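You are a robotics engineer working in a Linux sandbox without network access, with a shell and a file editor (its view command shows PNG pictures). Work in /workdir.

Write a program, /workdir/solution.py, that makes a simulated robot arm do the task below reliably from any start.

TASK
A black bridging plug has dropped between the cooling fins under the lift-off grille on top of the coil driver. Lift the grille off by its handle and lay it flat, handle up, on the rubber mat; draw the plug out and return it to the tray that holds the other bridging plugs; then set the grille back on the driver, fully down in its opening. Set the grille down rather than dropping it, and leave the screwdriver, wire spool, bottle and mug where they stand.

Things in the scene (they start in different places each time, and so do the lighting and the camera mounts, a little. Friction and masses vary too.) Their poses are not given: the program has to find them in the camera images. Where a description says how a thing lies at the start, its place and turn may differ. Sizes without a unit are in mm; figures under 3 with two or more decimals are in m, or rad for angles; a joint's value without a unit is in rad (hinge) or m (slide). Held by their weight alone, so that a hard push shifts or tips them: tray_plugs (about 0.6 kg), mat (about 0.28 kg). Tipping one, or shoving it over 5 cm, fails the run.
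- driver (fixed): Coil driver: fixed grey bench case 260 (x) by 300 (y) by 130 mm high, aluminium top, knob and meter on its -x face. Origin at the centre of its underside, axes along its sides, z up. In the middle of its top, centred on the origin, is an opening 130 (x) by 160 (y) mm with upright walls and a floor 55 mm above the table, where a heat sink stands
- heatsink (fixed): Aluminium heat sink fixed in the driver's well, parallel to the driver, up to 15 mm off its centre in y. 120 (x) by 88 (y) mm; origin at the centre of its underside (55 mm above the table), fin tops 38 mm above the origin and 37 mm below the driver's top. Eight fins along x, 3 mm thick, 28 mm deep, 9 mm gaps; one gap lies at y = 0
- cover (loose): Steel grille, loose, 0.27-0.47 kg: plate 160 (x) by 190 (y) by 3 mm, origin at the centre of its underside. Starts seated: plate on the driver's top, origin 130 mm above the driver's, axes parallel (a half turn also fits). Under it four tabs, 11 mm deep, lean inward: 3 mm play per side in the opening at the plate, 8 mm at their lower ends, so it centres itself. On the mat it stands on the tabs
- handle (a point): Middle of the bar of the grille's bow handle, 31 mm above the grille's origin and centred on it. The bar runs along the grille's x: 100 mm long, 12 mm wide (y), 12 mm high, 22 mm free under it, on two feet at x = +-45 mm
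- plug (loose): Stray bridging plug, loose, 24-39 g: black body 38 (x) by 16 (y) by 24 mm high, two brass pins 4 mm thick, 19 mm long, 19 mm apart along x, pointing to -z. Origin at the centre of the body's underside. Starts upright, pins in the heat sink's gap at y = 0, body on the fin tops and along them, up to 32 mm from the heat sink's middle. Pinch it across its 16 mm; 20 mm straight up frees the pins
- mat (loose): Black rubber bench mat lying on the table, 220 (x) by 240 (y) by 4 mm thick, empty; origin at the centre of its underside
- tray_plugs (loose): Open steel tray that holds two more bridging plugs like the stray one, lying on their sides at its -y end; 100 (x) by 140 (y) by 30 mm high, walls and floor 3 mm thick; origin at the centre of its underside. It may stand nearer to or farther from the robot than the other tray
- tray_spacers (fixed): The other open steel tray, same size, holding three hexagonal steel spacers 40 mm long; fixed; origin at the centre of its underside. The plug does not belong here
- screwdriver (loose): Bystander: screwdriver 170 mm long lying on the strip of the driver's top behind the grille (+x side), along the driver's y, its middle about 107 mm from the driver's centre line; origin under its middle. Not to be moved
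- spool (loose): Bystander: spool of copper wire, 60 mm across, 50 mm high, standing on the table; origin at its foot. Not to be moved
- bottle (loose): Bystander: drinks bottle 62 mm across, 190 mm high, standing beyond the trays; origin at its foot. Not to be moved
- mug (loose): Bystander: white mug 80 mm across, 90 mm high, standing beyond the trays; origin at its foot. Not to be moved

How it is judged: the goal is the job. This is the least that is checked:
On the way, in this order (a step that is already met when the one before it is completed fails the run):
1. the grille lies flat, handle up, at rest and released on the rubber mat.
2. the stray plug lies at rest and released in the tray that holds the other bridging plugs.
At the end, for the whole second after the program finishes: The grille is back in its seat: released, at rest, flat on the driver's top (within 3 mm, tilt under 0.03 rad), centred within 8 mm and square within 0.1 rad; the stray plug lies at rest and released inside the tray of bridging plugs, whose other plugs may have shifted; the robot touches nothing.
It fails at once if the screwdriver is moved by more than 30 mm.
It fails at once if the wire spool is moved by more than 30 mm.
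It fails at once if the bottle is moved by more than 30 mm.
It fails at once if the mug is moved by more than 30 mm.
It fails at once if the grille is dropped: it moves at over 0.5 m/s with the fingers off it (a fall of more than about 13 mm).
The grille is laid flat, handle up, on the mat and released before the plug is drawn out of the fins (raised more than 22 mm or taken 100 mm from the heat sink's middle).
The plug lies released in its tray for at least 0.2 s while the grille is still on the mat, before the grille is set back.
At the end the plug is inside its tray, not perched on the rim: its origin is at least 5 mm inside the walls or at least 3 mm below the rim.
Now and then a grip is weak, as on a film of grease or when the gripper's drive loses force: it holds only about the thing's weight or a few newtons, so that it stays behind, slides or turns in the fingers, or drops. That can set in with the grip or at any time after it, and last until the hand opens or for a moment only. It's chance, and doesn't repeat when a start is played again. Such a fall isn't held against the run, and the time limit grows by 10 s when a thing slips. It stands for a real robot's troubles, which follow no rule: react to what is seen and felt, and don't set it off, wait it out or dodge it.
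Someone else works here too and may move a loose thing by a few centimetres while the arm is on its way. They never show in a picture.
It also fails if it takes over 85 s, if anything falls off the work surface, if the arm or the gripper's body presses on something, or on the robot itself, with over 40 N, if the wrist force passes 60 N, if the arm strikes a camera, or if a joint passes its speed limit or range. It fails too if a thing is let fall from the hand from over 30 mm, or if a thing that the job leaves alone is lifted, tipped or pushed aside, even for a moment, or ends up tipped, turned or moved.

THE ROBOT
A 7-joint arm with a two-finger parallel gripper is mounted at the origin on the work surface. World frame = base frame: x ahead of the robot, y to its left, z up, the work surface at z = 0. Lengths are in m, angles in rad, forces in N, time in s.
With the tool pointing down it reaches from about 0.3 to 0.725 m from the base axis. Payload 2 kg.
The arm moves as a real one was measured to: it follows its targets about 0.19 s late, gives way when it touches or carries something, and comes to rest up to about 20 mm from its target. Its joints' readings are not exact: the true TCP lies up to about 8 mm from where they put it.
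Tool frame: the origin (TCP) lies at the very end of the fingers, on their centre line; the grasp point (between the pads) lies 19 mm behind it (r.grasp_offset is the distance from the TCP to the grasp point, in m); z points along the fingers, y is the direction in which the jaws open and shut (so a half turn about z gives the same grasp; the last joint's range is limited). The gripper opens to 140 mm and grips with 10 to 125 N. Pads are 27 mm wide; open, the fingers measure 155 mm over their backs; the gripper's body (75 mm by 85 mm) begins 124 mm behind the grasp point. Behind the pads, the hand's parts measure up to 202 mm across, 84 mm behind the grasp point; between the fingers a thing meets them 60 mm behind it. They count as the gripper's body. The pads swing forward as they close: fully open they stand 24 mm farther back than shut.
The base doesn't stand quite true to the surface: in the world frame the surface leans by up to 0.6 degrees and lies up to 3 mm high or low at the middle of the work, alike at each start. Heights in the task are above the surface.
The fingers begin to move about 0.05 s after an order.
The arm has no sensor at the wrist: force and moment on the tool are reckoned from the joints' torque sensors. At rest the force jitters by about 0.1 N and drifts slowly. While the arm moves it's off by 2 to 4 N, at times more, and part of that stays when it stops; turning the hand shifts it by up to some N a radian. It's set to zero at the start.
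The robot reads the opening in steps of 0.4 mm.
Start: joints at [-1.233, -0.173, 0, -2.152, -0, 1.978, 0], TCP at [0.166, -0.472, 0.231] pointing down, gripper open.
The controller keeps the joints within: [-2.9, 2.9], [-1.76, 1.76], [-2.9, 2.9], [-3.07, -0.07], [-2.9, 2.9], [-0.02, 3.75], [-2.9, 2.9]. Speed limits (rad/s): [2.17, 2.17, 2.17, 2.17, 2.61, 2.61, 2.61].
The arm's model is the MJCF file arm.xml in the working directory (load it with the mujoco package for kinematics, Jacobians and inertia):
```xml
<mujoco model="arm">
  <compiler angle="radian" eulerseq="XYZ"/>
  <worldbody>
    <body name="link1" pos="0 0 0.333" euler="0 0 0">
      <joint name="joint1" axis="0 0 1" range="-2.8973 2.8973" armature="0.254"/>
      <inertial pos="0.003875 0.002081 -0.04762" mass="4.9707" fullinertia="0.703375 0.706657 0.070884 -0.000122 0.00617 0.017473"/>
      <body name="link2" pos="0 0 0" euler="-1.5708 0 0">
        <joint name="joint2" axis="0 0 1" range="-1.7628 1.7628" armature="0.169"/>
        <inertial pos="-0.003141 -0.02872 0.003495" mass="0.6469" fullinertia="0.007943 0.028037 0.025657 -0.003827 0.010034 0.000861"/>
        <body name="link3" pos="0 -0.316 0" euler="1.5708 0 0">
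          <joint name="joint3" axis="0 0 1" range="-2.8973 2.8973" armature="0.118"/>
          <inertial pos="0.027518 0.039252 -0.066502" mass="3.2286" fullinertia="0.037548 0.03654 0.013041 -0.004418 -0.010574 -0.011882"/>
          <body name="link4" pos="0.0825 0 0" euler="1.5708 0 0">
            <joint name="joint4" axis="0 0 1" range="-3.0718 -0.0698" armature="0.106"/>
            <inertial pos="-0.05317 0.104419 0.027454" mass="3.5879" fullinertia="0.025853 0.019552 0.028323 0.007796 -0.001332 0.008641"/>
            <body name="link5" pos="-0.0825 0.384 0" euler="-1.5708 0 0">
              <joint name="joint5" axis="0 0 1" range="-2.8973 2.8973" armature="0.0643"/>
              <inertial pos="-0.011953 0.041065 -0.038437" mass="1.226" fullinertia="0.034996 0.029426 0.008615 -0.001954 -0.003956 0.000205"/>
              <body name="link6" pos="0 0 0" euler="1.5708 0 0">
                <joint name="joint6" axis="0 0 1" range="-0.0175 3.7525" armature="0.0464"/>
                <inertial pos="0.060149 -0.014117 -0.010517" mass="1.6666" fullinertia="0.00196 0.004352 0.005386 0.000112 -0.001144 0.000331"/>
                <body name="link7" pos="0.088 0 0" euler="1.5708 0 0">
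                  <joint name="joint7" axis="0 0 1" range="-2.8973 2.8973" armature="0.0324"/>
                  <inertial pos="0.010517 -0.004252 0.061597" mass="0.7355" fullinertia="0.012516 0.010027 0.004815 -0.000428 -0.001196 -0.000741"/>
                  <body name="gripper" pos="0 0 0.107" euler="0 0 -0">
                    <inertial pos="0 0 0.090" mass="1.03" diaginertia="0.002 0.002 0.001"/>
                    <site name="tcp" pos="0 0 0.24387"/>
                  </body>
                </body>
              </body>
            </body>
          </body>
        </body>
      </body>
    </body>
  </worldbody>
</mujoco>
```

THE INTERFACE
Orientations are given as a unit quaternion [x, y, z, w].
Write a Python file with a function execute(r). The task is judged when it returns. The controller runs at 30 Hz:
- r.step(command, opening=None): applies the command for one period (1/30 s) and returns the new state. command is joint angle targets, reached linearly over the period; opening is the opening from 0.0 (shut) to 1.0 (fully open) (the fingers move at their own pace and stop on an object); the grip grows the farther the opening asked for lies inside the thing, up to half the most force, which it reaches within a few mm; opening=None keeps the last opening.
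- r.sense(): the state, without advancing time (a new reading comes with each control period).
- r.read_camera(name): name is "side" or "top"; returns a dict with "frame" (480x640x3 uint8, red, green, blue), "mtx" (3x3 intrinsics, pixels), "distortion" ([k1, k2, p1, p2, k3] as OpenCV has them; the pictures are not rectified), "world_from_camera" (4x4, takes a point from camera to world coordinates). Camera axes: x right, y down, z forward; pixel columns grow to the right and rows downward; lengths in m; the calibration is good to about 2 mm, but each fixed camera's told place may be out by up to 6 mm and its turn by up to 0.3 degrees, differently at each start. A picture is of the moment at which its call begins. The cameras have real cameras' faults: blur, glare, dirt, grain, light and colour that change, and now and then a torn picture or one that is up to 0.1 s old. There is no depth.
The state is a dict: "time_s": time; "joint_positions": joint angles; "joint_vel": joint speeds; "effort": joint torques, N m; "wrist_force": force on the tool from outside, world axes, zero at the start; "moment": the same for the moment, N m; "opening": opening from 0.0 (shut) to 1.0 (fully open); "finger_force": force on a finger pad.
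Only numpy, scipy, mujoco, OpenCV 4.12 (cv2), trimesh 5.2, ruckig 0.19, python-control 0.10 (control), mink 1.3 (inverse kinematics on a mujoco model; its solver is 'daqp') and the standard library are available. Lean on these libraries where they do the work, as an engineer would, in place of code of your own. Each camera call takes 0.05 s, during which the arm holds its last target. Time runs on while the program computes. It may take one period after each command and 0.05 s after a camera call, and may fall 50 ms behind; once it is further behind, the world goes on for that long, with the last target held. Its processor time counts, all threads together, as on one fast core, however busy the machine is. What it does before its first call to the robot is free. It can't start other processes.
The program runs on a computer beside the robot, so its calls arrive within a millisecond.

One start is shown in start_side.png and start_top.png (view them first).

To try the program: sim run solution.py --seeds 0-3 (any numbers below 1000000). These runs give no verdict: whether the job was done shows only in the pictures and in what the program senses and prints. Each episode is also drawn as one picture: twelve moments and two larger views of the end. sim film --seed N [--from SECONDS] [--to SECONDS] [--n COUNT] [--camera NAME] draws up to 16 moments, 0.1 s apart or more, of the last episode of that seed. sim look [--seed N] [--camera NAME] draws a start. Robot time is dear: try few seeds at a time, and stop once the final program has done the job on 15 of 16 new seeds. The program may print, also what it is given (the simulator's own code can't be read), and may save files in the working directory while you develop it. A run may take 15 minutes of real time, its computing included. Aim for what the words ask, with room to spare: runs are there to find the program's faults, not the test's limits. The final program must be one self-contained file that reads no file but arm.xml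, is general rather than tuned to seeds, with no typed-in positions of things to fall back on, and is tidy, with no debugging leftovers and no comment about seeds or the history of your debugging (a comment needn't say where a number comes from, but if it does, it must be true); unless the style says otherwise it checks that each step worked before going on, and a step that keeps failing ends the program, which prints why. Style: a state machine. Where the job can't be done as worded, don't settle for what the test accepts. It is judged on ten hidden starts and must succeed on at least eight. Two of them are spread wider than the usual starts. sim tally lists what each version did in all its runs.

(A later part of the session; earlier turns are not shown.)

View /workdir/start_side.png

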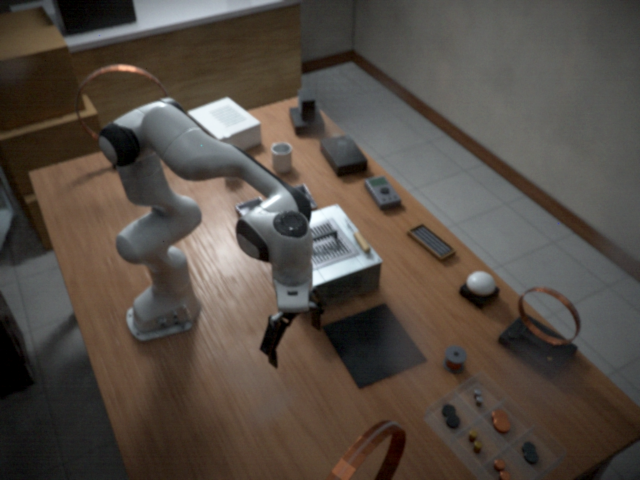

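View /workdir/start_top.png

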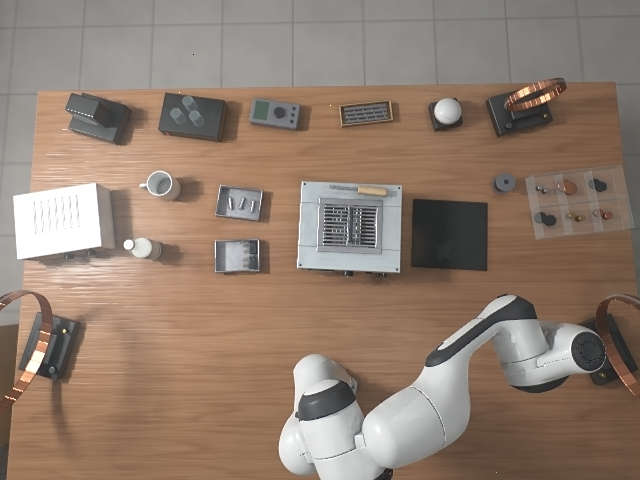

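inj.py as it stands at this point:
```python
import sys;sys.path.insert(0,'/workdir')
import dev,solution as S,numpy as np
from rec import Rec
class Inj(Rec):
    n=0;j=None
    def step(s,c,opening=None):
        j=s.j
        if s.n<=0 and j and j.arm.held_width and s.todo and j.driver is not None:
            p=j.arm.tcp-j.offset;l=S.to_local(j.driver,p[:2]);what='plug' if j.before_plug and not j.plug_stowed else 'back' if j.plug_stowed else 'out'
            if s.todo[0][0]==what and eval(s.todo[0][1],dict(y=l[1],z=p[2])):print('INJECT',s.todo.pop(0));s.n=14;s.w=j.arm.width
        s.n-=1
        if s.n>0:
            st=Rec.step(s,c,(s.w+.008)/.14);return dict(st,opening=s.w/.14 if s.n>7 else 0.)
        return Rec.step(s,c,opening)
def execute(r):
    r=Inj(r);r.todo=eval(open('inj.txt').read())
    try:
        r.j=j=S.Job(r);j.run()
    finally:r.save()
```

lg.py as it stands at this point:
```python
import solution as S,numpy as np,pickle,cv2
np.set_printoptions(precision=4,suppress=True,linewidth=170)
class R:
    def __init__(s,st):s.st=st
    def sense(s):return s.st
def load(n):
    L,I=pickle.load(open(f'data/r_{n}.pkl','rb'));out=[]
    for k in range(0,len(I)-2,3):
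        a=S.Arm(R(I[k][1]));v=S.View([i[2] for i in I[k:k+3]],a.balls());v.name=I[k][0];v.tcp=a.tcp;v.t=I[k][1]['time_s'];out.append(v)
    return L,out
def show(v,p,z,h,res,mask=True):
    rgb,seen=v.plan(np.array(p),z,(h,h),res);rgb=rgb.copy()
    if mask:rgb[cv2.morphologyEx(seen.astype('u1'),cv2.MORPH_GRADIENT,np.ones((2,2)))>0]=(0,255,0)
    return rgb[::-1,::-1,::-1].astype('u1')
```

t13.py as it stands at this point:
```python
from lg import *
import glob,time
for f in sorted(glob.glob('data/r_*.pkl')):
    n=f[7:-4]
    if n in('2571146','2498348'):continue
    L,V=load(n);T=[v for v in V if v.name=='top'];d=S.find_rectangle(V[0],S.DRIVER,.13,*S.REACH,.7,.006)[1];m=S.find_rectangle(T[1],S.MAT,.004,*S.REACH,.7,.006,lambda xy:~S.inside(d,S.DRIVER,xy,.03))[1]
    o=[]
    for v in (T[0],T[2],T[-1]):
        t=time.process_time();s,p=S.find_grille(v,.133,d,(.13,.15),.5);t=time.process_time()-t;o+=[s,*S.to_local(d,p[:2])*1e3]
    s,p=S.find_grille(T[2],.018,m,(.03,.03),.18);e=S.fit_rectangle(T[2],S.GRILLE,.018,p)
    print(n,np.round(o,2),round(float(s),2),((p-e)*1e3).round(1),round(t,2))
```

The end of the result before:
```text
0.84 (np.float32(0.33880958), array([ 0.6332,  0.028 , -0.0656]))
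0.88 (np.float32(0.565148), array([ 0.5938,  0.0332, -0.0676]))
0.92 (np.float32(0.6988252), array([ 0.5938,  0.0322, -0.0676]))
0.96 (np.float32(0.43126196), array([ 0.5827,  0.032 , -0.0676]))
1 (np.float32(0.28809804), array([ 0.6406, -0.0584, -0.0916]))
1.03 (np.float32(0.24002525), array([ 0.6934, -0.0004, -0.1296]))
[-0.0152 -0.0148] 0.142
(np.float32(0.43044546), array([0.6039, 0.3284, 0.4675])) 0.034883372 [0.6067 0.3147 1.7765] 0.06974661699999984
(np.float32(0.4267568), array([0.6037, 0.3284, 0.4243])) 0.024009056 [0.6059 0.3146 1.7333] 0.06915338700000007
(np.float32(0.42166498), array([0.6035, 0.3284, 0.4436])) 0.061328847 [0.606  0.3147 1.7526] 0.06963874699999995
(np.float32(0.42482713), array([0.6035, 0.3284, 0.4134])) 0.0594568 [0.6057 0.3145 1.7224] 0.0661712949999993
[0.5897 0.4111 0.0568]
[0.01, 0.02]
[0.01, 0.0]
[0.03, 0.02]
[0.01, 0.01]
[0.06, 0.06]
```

```bash
cd /workdir; echo "[('back','y>-.09')]" > inj.txt; sim run inj.py --seeds 10 | grep -v follow | tail -n +22; echo "[('plug','y>.17')]" > inj.txt; sim run inj.py --seeds 4 | grep -v follow; echo "[('plug','y>.045')]" > inj.txt; sim run inj.py --seeds 12 | grep -v follow | tail -n +15
```

```text
     28.6 s  check_plug
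          . tray_gain 1.18
          . find_new_dark_thing [ 0.0106  0.567   0.566  -0.2205]
          . find_new_dark_thing [ 0.0078  0.5717  0.1604 -1.0618]
     31.0 s  check_seat
          . find_grille [ 0.269   0.6889 -0.0603 -0.1296]
          . find_grille [ 0.8446  0.4149 -0.2468  0.0446]
     31.0 s  grip_grille
          . touch_down (True, array([ 0.414 , -0.2569,  0.0176]))
          . pinch (array([ 0.4173, -0.2567,  0.0247]), 0.009825)
     38.3 s  seat_grille
    INJECT ('back', 'y>-.09')
     40.3 s  seat_grille failed: it slipped out of the fingers
     40.3 s  recover
     40.8 s  check_seat
          . find_grille [ 0.2881  0.6425 -0.0596 -0.0916]
          . find_grille [ 0.2067  0.6454 -0.3552 -0.0294]
          . find_grille [ 0.3385  0.6332  0.028  -0.0656]
          . find_grille [ 0.5644  0.5938  0.0332 -0.0676]
          . find_grille [ 0.6987  0.5938  0.0322 -0.0676]
          . find_grille [ 0.429   0.5827  0.032  -0.0676]
          . find_grille [ 0.2342  0.5179  0.1428 -0.1416]
     42.7 s  grip_grille
          . touch_down (True, array([0.5917, 0.0269, 0.1509]))
          . pinch (array([0.5921, 0.0283, 0.1606]), 0.009825)
     51.9 s  seat_grille
          . touch_down (True, array([0.6104, 0.0398, 0.1683]))
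          . bed_down (array([0.6066, 0.0395, 0.1513]), 17)
     55.3 s  check_seat
          . find_grille [ 0.8296  0.6142  0.0463 -0.1416]
          . find_grille [ 0.2336  0.6439 -0.192   0.0326]
     57.4 s  Done: the plug is in its tray and the grille is seated.
    data/r_2763268.pkl
seed 10 drawn, picture: /workdir/pics/film_25_10.png
1 run
seed 4: ran (60.83 s, 1.89 s of it while the program computed)
  peaks (forces smoothed over 0.04 s; joint_speed as a share of its limit): {'wrist_N': 11.78, 'joint_speed': 0.76}
  printed:
      0.0 s  survey
      0.0 s  grip_grille
          . touch_down (True, array([ 0.6035, -0.0481,  0.135 ]))
          . pinch (array([ 0.6025, -0.0546,  0.1431]), 0.009825)
      9.7 s  lay_grille
          . touch_down (True, array([ 0.5514, -0.4219,  0.0281]))
          . bed_down (array([ 0.5514, -0.422 ,  0.0278]), 18)
     14.8 s  check_mat
          . find_grille [ 0.2653  0.7001  0.0427 -0.1836]
          . find_grille [ 0.8305  0.5549 -0.4111  0.102 ]
     17.5 s  check_plug
          . locate_plug_in_well [-0.02  -0.004]
     17.5 s  grip_plug
          . touch_down (False, array([ 0.582 , -0.055 ,  0.1038]))
          . pinch (array([ 0.5824, -0.0551,  0.1041]), 0.012969)
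     23.1 s  stow_plug
    INJECT ('plug', 'y>.17')
     24.8 s  stow_plug failed: it slipped out of the fingers
     24.8 s  recover
     25.3 s  check_plug
          . tray_gain 0.04
          . find_new_dark_thing [0.3366 0.6025 0.3311 0.1519]
          . find_new_dark_thing [0.0333 0.5109 0.084  1.2022]
     27.4 s  the plug has fallen
     27.4 s  grip_plug
          . touch_down (False, array([0.6036, 0.3107, 0.0104]))
          . pinch (array([0.6042, 0.3112, 0.0109]), 0.034191)
     33.7 s  stow_plug
          . likeness 0.97
          . touch_down (True, array([0.5888, 0.4194, 0.0145]))
     40.8 s  check_plug
          . tray_gain 1.14
          . find_new_dark_thing [0.0418 0.4561 0.5926 0.0443]
          . find_new_dark_thing [ 0.    0.23 -0.6   0.  ]
     43.5 s  check_seat
          . find_grille [ 0.2628  0.7001  0.0427 -0.1836]
          . find_grille [ 0.8343  0.5548 -0.4111  0.1019]
     43.5 s  grip_grille
          . touch_down (True, array([ 0.5512, -0.4224,  0.0201]))
          . pinch (array([ 0.5542, -0.4221,  0.027 ]), 0.009825)
     51.3 s  seat_grille
          . touch_down (True, array([ 0.606 , -0.0545,  0.1422]))
          . bed_down (array([ 0.6065, -0.0545,  0.1421]), 18)
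     57.0 s  check_seat
          . find_grille [ 0.7775  0.6065 -0.0466 -0.1716]
          . find_grille [ 0.2071  0.45   -0.4193  0.1139]
     59.0 s  Done: the plug is in its tray and the grille is seated.
    data/r_2411471.pkl
seed 4 drawn, picture: /workdir/pics/film_26_4.png
1 run
          . locate_plug_in_well [-0.026 -0.009]
     17.3 s  grip_plug
          . touch_down (False, array([0.5065, 0.1363, 0.1033]))
     22.0 s  grip_plug failed: the grip is weak
     22.0 s  recover
     23.0 s  check_plug
          . tray_gain 0.02
          . find_new_dark_thing [0.0045 0.6637 0.0035 1.3679]
          . find_new_dark_thing [0.0099 0.6097 0.1062 1.1352]
          . locate_plug_in_well [-0.026 -0.009]
     24.9 s  grip_plug
          . touch_down (False, array([0.5066, 0.1358, 0.1033]))
          . pinch (array([0.5073, 0.1361, 0.1037]), 0.012969)
     30.4 s  stow_plug
    INJECT ('plug', 'y>.045')
     31.6 s  stow_plug failed: it slipped out of the fingers
     31.6 s  recover
     32.1 s  check_plug
          . tray_gain 0.08
          . find_new_dark_thing [0.6467 0.6316 0.3946 0.4535]
          . find_new_dark_thing [0.0285 0.4537 0.1413 1.486 ]
     34.0 s  the plug has fallen
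     34.0 s  grip_plug
          . touch_down (False, array([0.6318, 0.387 , 0.011 ]))
          . pinch (array([0.6323, 0.3873, 0.0114]), 0.012969)
     40.9 s  stow_plug
          . likeness 0.98
          . touch_down (True, array([0.3833, 0.4066, 0.0114]))
     47.1 s  check_plug
          . tray_gain 1.13
          . find_new_dark_thing [ 0.0141  0.5686  0.4854 -1.4039]
          . find_new_dark_thing [0.0233 0.4586 0.1862 0.5262]
     49.5 s  check_seat
          . find_grille [ 0.2384  0.4053  0.2365 -0.1294]
          . find_grille [ 0.8502  0.586  -0.3197  0.098 ]
     49.5 s  grip_grille
          . touch_down (True, array([ 0.5838, -0.3296,  0.0199]))
          . pinch (array([ 0.5869, -0.3302,  0.0268]), 0.009825)
     57.0 s  seat_grille
          . touch_down (True, array([0.5376, 0.1417, 0.1408]))
          . bed_down (array([0.5387, 0.1419, 0.1406]), 18)
     63.0 s  check_seat
          . find_grille [ 0.8477  0.5362  0.1499 -0.1294]
          . find_grille [ 0.2316  0.4769 -0.2949  0.124 ]
     64.9 s  Done: the plug is in its tray and the grille is seated.
    data/r_2580170.pkl
seed 12 drawn, picture: /workdir/pics/film_27_12.png
1 run
```

```bash
cd /workdir; cat > t15.py <<'E'
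from lg import *
import glob
for f in sorted(glob.glob('data/r_*.pkl')):
    n=f[7:-4]
    if n in('2571146','2498348','2464025','2468876'):continue
    L,V=load(n);d=S.find_rectangle(V[0],S.DRIVER,.13,*S.REACH,.7,.006)[1];m=S.find_rectangle(V[1],S.MAT,.004,*S.REACH,.7,.006,lambda xy:~S.inside(d,S.DRIVER,xy,.03))[1]
    s0,ref=S.find_rectangle(V[2],S.MAT,.004,m,(.03,.03),0,.003)
    v=V[3];cv2.fillConvexPoly(v.clear,cv2.convexHull(v.project(S.box(np.r_[ref[:2],m[2]],np.add(S.GRILLE,.02),.058,.083)).round().astype('i4')),0)
    s,p=S.find_rectangle(v,S.MAT,.004,ref,(.065,.065),.3);s2,_=S.find_rectangle(v,S.MAT,.004,ref,(.065,.065),.3,allowed=lambda xy:np.linalg.norm(xy-p[:2],axis=-1)>.016)
    o=[s0,*(ref-m)[:2]*1e3,s,s2]
    k=[i for i,v in enumerate(V) if v.name=='side' and v.tcp[2]<.1 and i>4]
    if k:
        k=k[0];g=S.find_grille(V[4],.018,m,(.06,.06),.2)[1];s0,ref=S.find_rectangle(V[k-1],S.GRILLE,.018,g,(.03,.03),0,.003);v=V[k]
        s,p=S.find_rectangle(v,S.GRILLE,.018,ref,(.065,.065),.3);s2,_=S.find_rectangle(v,S.GRILLE,.018,ref,(.065,.065),.3,allowed=lambda xy:np.linalg.norm(xy-p[:2],axis=-1)>.016);o+=[s0,s,s2]
    print(n,np.round(o,2))
E
python t15.py; sed -n '/^class Job/,$p' solution.py
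```

```text
2386047 [  0.63   5.15 -17.34   0.49   0.36   0.75   0.7    0.58]
2411471 [ 0.53 -2.39 -7.19  0.48  0.39  0.6   0.61  0.5 ]
2504285 [0.62 1.92 4.71 0.52 0.34 0.76 0.71 0.6 ]
2580170 [ 0.62 -2.52  0.27  0.51  0.33  0.77  0.75  0.64]
2639228 [ 0.48  0.03 -2.01  0.45  0.32  0.6   0.59  0.53]
2706648 [ 0.57 -1.25 -7.31  0.47  0.32  0.77  0.73  0.62]
2745199 [  0.58 -17.55  -6.89   0.5    0.36]
2763268 [ 0.57 -6.12  6.47  0.45  0.3   0.63  0.6   0.51]
class Job:
    """The state machine: each state is a method that returns the next one, or None at the end."""

    MAX_VISITS = 5

    def __init__(self, robot):
        self.robot = robot
        self.arm = Arm(robot)
        self.top = self.side = None           # latest views
        self.driver = self.mat = self.tray = self.other_tray = None
        self.grille = self.grille_z = None
        self.seat_grip = None                 # hand (x, y, z) when it holds the seated grille
        self.grip_slide = 0.0                 # how far along the bar from that the present grip is
        self.felt_seated = False
        self.laid_grip = None                 # hand (x, y, yaw) when it let go on the mat
        self.offset = np.zeros(3)             # arm minus camera (x, y, z)
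        self.mat_offset = None                # arm minus camera (x, y, yaw) at the mat
        self.plug = self.plug_rest = None     # the plug's pose, and the height of what it rests on
        self.missed = []                      # places where the fingers closed on nothing
        self.let_go = None                    # where the hand last parted with something
        self.before_plug = None               # top view and tray pose before the plug was touched
        self.first_darkness = None            # the well's dark patches at that time
        self.tray_doubts = 0
        self.plug_stowed = False
        self.check = self.check_mat           # where to resume after trouble

    def run(self):
        state, visits, reason = self.survey, Counter(), "its result is never as it should be"
        while state:
            name = state.__name__
            visits[name, self.plug_stowed] += 1
            if visits[name, self.plug_stowed] > self.MAX_VISITS:
                self.say(f"Giving up at {name} after {self.MAX_VISITS} tries: {reason}.")
                return
            self.say(name)
            try:
                state = state()
            except Trouble as trouble:
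                reason = str(trouble)
                self.say(f"{name} failed: {reason}")
                state = state if state == self.survey else self.recover
        self.say("Done: the plug is in its tray and the grille is seated.")

    def say(self, text):
        print(f"{self.arm.state['time_s']:5.1f} s  {text}")

    # ---- helpers

    def look(self, camera, solids=()):
        return View([self.robot.read_camera(camera) for _ in range(3)], self.arm.balls(), solids)

    def look_from_afar(self):
        """Draw the arm back out of both cameras' way and take a picture from above."""
        arm = self.arm
        if np.linalg.norm(arm.pos - LOOKOUT) > 0.001:
            arm.move(arm.above(max(arm.pos[2], TRAVEL_Z + 0.03)), LOOKOUT, yaw=0.0, speed=0.6)
            arm.wait(0.4)
            self.top = self.look("top")

    def hand_at(self, xy, z):
        return np.r_[xy, z] + self.offset

    def follow(self, view, size, z, pose):
        """Find a loose thing again that may have been moved a few centimetres."""
        score, found = find_rectangle(view, size, z, pose, (0.065, 0.065), 0.3)
        return found if score > 0.12 else pose

    def seen_from_side(self, size, z, pose):
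        """Where the side camera puts a thing that the top camera has at `pose`."""
        return find_rectangle(self.side, size, z, pose, (0.03, 0.03), 0.0, 0.003)[1]

    def locate_grille(self):
        """Find the grille on the driver, or on the table about the mat."""
        def off_driver(xy):
            return ~inside(self.driver, DRIVER, xy, 0.06)

        between = np.r_[(self.driver[:2] + 3 * self.mat[:2]) / 4, self.mat[2]]
        on_driver = (self.driver, (0.13, 0.15), 0.6)
        found = [(*find_grille(self.top, SEATED_Z, *on_driver), SEATED_Z),
                 (*find_grille(self.top, LAID_Z, between, (0.18, 0.2), 0.7, off_driver), LAID_Z)]
        if max(f[0] for f in found) < 0.55:
            # With one end dipped into the well its slots look closer together or farther apart.
            found += [(*find_grille(self.top, PERCHED_Z, *on_driver, pitch=SLOT_PITCH * scale), PERCHED_Z)
                      for scale in (0.84, 0.88, 0.92, 0.96, 1.03)]
        score, self.grille, self.grille_z = max(found, key=lambda f: f[0])
        if score < 0.38:
            raise Trouble("the grille is not to be seen lying handle up")
        if self.grille_z == SEATED_Z and not self.grille_is_seated():
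            self.grille_z = PERCHED_Z
            self.grille = find_grille(self.top, PERCHED_Z, self.grille, (0.004, 0.004), 0.0)[1]

    def locate_plug_in_well(self):
        """The darkest patch along the middle gap in both cameras, unless one has newly appeared elsewhere."""
        gap_y = find_heat_sink(self.top, self.driver)
        darkness = (well_darkness(self.top, self.driver, FIN_Z + 0.020)
                    + well_darkness(self.look("side"), self.driver, FIN_Z + 0.012))
        if self.first_darkness is None:
            self.first_darkness = darkness
        local = grid(darkness.shape, 0.001)
        untried, aside = self.untried(to_world(self.driver, local)), np.abs(local[..., 1] - gap_y)
        score = np.where(untried & (np.abs(local[..., 1]) < 0.037), darkness - self.first_darkness, -np.inf)
        if score.max() < 0.25:
            score = np.where(untried & (np.abs(local[..., 0]) < 0.0335) & (aside < 0.0005), darkness, -np.inf)
        if not np.isfinite(score.max()):
            raise Trouble("the plug is nowhere to be found")
        place = local[np.unravel_index(score.argmax(), score.shape)]
        return np.r_[to_world(self.driver, place), self.driver[2]]

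    def untried(self, xy):
        distances = np.linalg.norm(xy[..., None, :] - np.reshape(self.missed, (-1, 2)), axis=-1)
        return np.all(distances > 0.02, axis=-1)

    def landing_ground(self, rest):
        """A test for the places at height `rest` where a dropped plug may have come to lie."""
        def allowed(xy):
            near = (np.linalg.norm(xy - self.let_go, axis=-1) < 0.25) & self.untried(xy)
            if rest == DRIVER_Z:
                return near & inside(self.driver, DRIVER, xy) & ~inside(self.driver, WELL, xy)
            return near & ~(inside(self.driver, DRIVER, xy, 0.01) | inside(self.mat, MAT, xy, 0.04)
                            | inside(self.tray, TRAY, xy, 0.005))
        return allowed

    def grille_is_seated(self):
        """Within the tabs' play of the middle, allowing for the camera only if it was felt to go fully down."""
        limit = 0.0068 if self.felt_seated else 0.0045
        return (self.grille_z == SEATED_Z and np.abs(to_local(self.driver, self.grille[:2])).max() < limit
                and abs(half_turn(self.grille[2] - self.driver[2])) < 0.07)

    def clear_of_screwdriver(self, xy):
        """A place on the way between the seat and xy that keeps the grille off the driver's back strip."""
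        local = to_local(self.driver, xy)
        share = min(0.7, 0.17 / max(abs(local[1]), 1e-3))
        return to_world(self.driver, [min(local[0] * share, 0.0), local[1] * share])

    def ground(self, xy):
        """Height of what lies under the places xy."""
        height = np.where(inside(self.driver, DRIVER, xy), DRIVER_Z, 0.0)
        height = np.where(inside(self.driver, WELL, xy), FIN_Z, height)
        for tray in (self.tray, self.other_tray):
            height = np.where(inside(tray, TRAY, xy, 0.003), TRAY_Z, height)
            height = np.where(inside(tray, TRAY, xy, -0.009), 0.003, height)
        return height

    def roomy_grip(self, plug, rest):
        """The hand's pose for a fallen plug: square to it and centred, unless something is in the way."""
        footprint = grid((5, 9), 1.0).reshape(-1, 2) / [2, 4]

        def hand(turn, slide):
            yaw = half_turn(plug[2] + turn - 0.4) + 0.4
            return np.r_[plug[:2] + rot2(yaw) @ [slide, 0.0], yaw]

        def cost(choice):
            turn, slide = choice
            fingers = self.ground(to_world(hand(*choice), footprint * [0.019, 0.044])) > rest + 0.005
            knuckles = self.ground(to_world(hand(*choice), footprint * [0.025, 0.085])) > rest + 0.08
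            return (fingers.sum() + knuckles.sum() + 40 * abs(slide)
                    + 0.3 * abs(np.sin(2 * turn)) - 0.1 * abs(np.sin(turn)))

        return hand(*min(product(np.arange(12) * np.pi / 12, np.arange(-2, 3) * 0.007), key=cost))

    # ---- states

    def survey(self):
        """Find the driver, the mat and the trays, and tell the trays apart."""
        self.top = self.look("top")
        taken = []

        def free(xy):
            return ~np.any([inside(pose, size, xy, 0.035) for pose, size in taken], axis=0) if taken else True

        for name, size, z, res in (("driver", DRIVER, DRIVER_Z, 0.006), ("mat", MAT, MAT_Z, 0.006),
                                   ("tray", TRAY, TRAY_Z, 0.004), ("second tray", TRAY, TRAY_Z, 0.004)):
            score, pose = find_rectangle(self.top, size, z, *REACH, 0.7, res, free)
            if score < 0.2:
                raise Trouble(f"the {name} is not to be seen")
            taken.append((pose, size))
        self.driver, self.mat, *trays = (pose for pose, _ in taken)
        self.other_tray, self.tray = sorted(trays, key=lambda tray: plug_tray_score(self.top, tray))
        self.grille, self.grille_z = self.driver, SEATED_Z
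        return self.grip_grille

    def grip_grille(self):
        """Straddle the handle, feel for the plate, and pinch the bar."""
        arm, grille, z = self.arm, self.grille, self.grille_z
        on_table = z < DRIVER_Z
        offset = self.mat_offset if on_table and self.mat_offset is not None else np.r_[self.offset[:2], 0.0]
        hand = grille + offset
        hover = z + self.offset[2] + HANDLE_HEIGHT + 0.025
        if on_table:
            self.side = self.look("side")
            reference = self.seen_from_side(GRILLE, z, grille)
        arm.jaws = 0.07
        arm.move(np.r_[hand[:2], max(TRAVEL_Z, hover)], np.r_[hand[:2], hover], yaw=hand[2], speed=0.7)
        arm.settle(0.003)
        if on_table:
            shift = self.follow(self.look("side"), GRILLE, z, reference) - reference
            if np.linalg.norm(shift[:2]) > 0.009:
                raise Trouble("the grille has been moved")
        elif not self.plug_stowed:
            self.top, self.side = self.look("top", [box(self.driver, DRIVER, 0, DRIVER_Z)]), self.look("side")
            self.mat = self.follow(self.top, MAT, MAT_Z, self.mat)

        plate = z + self.offset[2]
        if arm.touch_down(plate - 0.025, slow_below=plate + 0.016) is None:
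            raise Trouble("no plate under the fingers")
        touched = arm.tcp[2]
        if touched > plate + 0.025:
            raise Trouble("a finger landed on the handle")
        arm.move(np.r_[hand[:2], touched + 0.008], guard=False)
        arm.settle(patience=0.3)
        arm.pinch(HANDLE_WIDTH, 0.018)
        self.grip_slide, self.felt_seated = to_local(hand, arm.tcp[:2])[0], False
        if not self.plug_stowed and self.grille_is_seated():
            self.seat_grip = arm.tcp
            self.offset = np.r_[self.seat_grip[:2] - grille[:2], touched + 0.004 - SEATED_Z]
        if self.seat_grip is None:
            self.seat_grip = self.hand_at(self.driver[:2], SEATED_Z + 0.004)
        arm.lift(0.05)
        return self.seat_grille if self.plug_stowed else self.lay_grille

    def lay_grille(self):
        """Carry the grille to the mat, see that the mat is still there, and set it down."""
        arm = self.arm
        reference = self.seen_from_side(MAT, MAT_Z, self.mat)
        carry = max(self.seat_grip[2] + 0.05, arm.pos[2])
        rest = self.seat_grip[2] - SEATED_Z + LAID_Z
        target = self.mat[:2] + self.offset[:2]
        path = [np.r_[target, rest + 0.06]]
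        if self.grille_z > DRIVER_Z:
            via = self.clear_of_screwdriver(self.mat[:2]) + self.offset[:2]
            path = [np.r_[via, carry], np.r_[target, carry], *path]
        arm.move(*path, yaw=self.mat[2], speed=0.42)
        arm.settle(0.003)

        held = np.r_[reference[:2], self.mat[2]]
        view = self.look("side", [box(held, np.add(GRILLE, 0.02), LAID_Z + 0.04, LAID_Z + 0.065)])
        shift = self.follow(view, MAT, MAT_Z, reference) - reference
        if np.linalg.norm(shift[:2]) > 0.007:
            self.say("the mat has been moved")
            self.mat = self.mat + shift
            arm.move(np.r_[target + shift[:2], arm.pos[2]], yaw=self.mat[2], speed=0.3)
            arm.settle(0.003)

        self.set_grille_down(rest)
        self.laid_grip = np.r_[arm.tcp[:2], arm.yaw]
        arm.release(0.045)
        return self.check_mat

    def set_grille_down(self, rest):
        free = self.arm.touch_down(rest - 0.02, slow_below=rest + 0.02)
        if free is None:
            raise Trouble("the grille met nothing on the way down")
        self.arm.bed_down(free)

    def check_mat(self):
        """Go on to the plug only if the grille lies wholly on the mat."""
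        self.look_from_afar()
        self.locate_grille()
        self.mat = self.follow(self.top, MAT, MAT_Z, self.mat)
        if self.laid_grip is not None and self.grille_z < DRIVER_Z:
            offset = self.laid_grip - self.grille
            if np.linalg.norm(offset[:2] - self.offset[:2]) < 0.009 and abs(offset[2]) < 0.06:
                self.mat_offset = offset
        self.laid_grip = None
        if self.grille_z > DRIVER_Z or not inside(self.mat, MAT, corners(self.grille, GRILLE), 0.004).all():
            self.say("the grille is not on the mat")
            return self.grip_grille
        self.check = self.check_plug
        return self.check_plug

    def check_plug(self):
        """Find the plug: in its tray, fallen on the way, or in the well."""
        self.look_from_afar()
        self.tray = self.follow(self.top, TRAY, TRAY_Z, self.tray)
        if self.before_plug is None:
            self.before_plug = self.top, self.tray
        if self.let_go is not None:
            before, tray_before = self.before_plug
            gain = tray_gain(self.top, self.tray, before, tray_before)
            darkening, pose, rest = max(
                ((*find_new_dark_thing(self.top, before, rest + 0.012, self.landing_ground(rest)), rest)
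                 for rest in (0.0, DRIVER_Z)), key=lambda found: found[0])
            near_tray, over_tray = (inside(self.tray, TRAY, self.let_go, margin) for margin in (0.12, 0.0))
            if (near_tray and gain > 0.45) or (over_tray and gain > 0.12 and darkening < 0.2):
                self.plug_stowed = True
                self.check = self.check_seat
                return self.check_seat
            if darkening > 0.2:
                self.say("the plug has fallen")
                self.plug, self.plug_rest = pose, rest
                return self.grip_plug
        self.plug, self.plug_rest = self.locate_plug_in_well(), FIN_Z
        return self.grip_plug

    def grip_plug(self):
        """Straddle the plug with the fingertips just above what it rests on, and pinch it."""
        arm, plug, rest = self.arm, self.plug, self.plug_rest
        hand = plug if rest == FIN_Z else self.roomy_grip(plug, rest)
        hover = self.hand_at(hand[:2], rest + (0.046 if rest == FIN_Z else 0.06))
        arm.jaws = 0.05 if self.let_go is None else 0.066
        arm.move(np.r_[hover[:2], TRAVEL_Z], hover, yaw=hand[2], speed=0.7)
        arm.settle()
        floor = rest + self.offset[2] + 0.005
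        if arm.touch_down(floor, slow_below=floor + 0.03) is not None:
            if arm.tcp[2] > floor + 0.009:
                raise Trouble("a finger landed on top of something")
            arm.move(arm.pos + [0, 0, 0.005], guard=False)
        try:
            arm.pinch(PLUG_WIDTH, 0.052)
        finally:
            if arm.width < 0.004:
                self.missed.append(plug[:2])
        arm.lift(0.032)
        return self.stow_plug

    def stow_plug(self):
        """Carry the plug to its tray and lay it down; with the jaws lengthwise the hand stays over the tray."""
        arm, table = self.arm, self.offset[2]
        narrow = arm.width < 0.02
        hover = self.hand_at(to_world(self.tray, [0.0, 0.002 if narrow else 0.014]), 0.115)
        carry = table + DRIVER_Z + 0.055
        arm.move(arm.above(max(carry, arm.pos[2])), np.r_[hover[:2], carry], hover, yaw=self.tray[2], speed=0.42)
        arm.settle(0.003)
        if self.tray_doubts < 2 and likeness(self.look("top"), self.top, self.tray, TRAY, TRAY_Z) < 0.8:
            self.tray_doubts += 1
            self.say("the tray does not look where it was")
            return self.find_tray_again
        arm.touch_down(table - 0.005, slow_below=table + 0.06)
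        if self.tray_doubts < 3 and arm.tcp[2] - table > 0.047:
            self.tray_doubts += 1
            self.say("the plug met the rim")
            return self.find_tray_again
        on_pins = narrow and arm.tcp[2] - table > 0.015
        self.let_go = arm.tcp[:2] - self.offset[:2]
        arm.release(arm.width + 0.013)
        if on_pins:
            # Left alone it would balance on its pins: a sideways nudge lays it down.
            arm.move(arm.pos + np.r_[rot2(self.tray[2]) @ [0.0, 0.014], 0.004], speed=0.15)
        arm.move(arm.pos + [0, 0, 0.03], speed=0.2)
        return self.check_plug

    def find_tray_again(self):
        """With the plug still in the hand, stand back and see where the tray is now."""
        self.look_from_afar()
        self.tray = self.follow(self.top, TRAY, TRAY_Z, self.tray)
        return self.stow_plug

    def seat_grille(self):
        """Carry the grille back to where it was taken from and press it home."""
        arm = self.arm
        seat = self.seat_grip + np.r_[rot2(self.driver[2]) @ [self.grip_slide, 0.0], 0.0]
        carry = max(seat[2] + 0.05, arm.pos[2])
        yaw = self.driver[2] + (0.0 if self.mat_offset is None else self.mat_offset[2])
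        path = [np.r_[seat[:2], carry], seat + [0, 0, 0.035]]
        if self.grille_z < DRIVER_Z:
            via = self.clear_of_screwdriver(self.grille[:2]) + self.offset[:2]
            path = [arm.above(carry), np.r_[via, carry], *path]
        arm.move(*path, yaw=yaw, speed=0.42)
        arm.settle(0.0015)
        self.set_grille_down(seat[2])
        self.felt_seated = arm.tcp[2] < seat[2] + 0.002
        arm.release(0.045)
        return self.check_seat

    def check_seat(self):
        """Finish if the grille is seated; otherwise fetch it from where it lies."""
        self.look_from_afar()
        self.locate_grille()
        return None if self.grille_is_seated() else self.grip_grille

    def recover(self):
        """After trouble: put down whatever is still held, let go, and look again."""
        arm = self.arm
        if self.before_plug:
            self.let_go = arm.tcp[:2] - self.offset[:2]
        arm.wait(0.2)
        if arm.held_width:
            arm.move(arm.pos + [0, 0, 0.01], guard=False)
            free = arm.touch_down(self.offset[2] - 0.005)
            if free is not None:
                arm.bed_down(free)
        if arm.width > 0.003:
            arm.release(max(arm.width, min(arm.width + 0.02, 0.05)))
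        arm.move(arm.pos + [0, 0, 0.02], guard=False)
        return self.check


def execute(r):
    Job(r).run()
```

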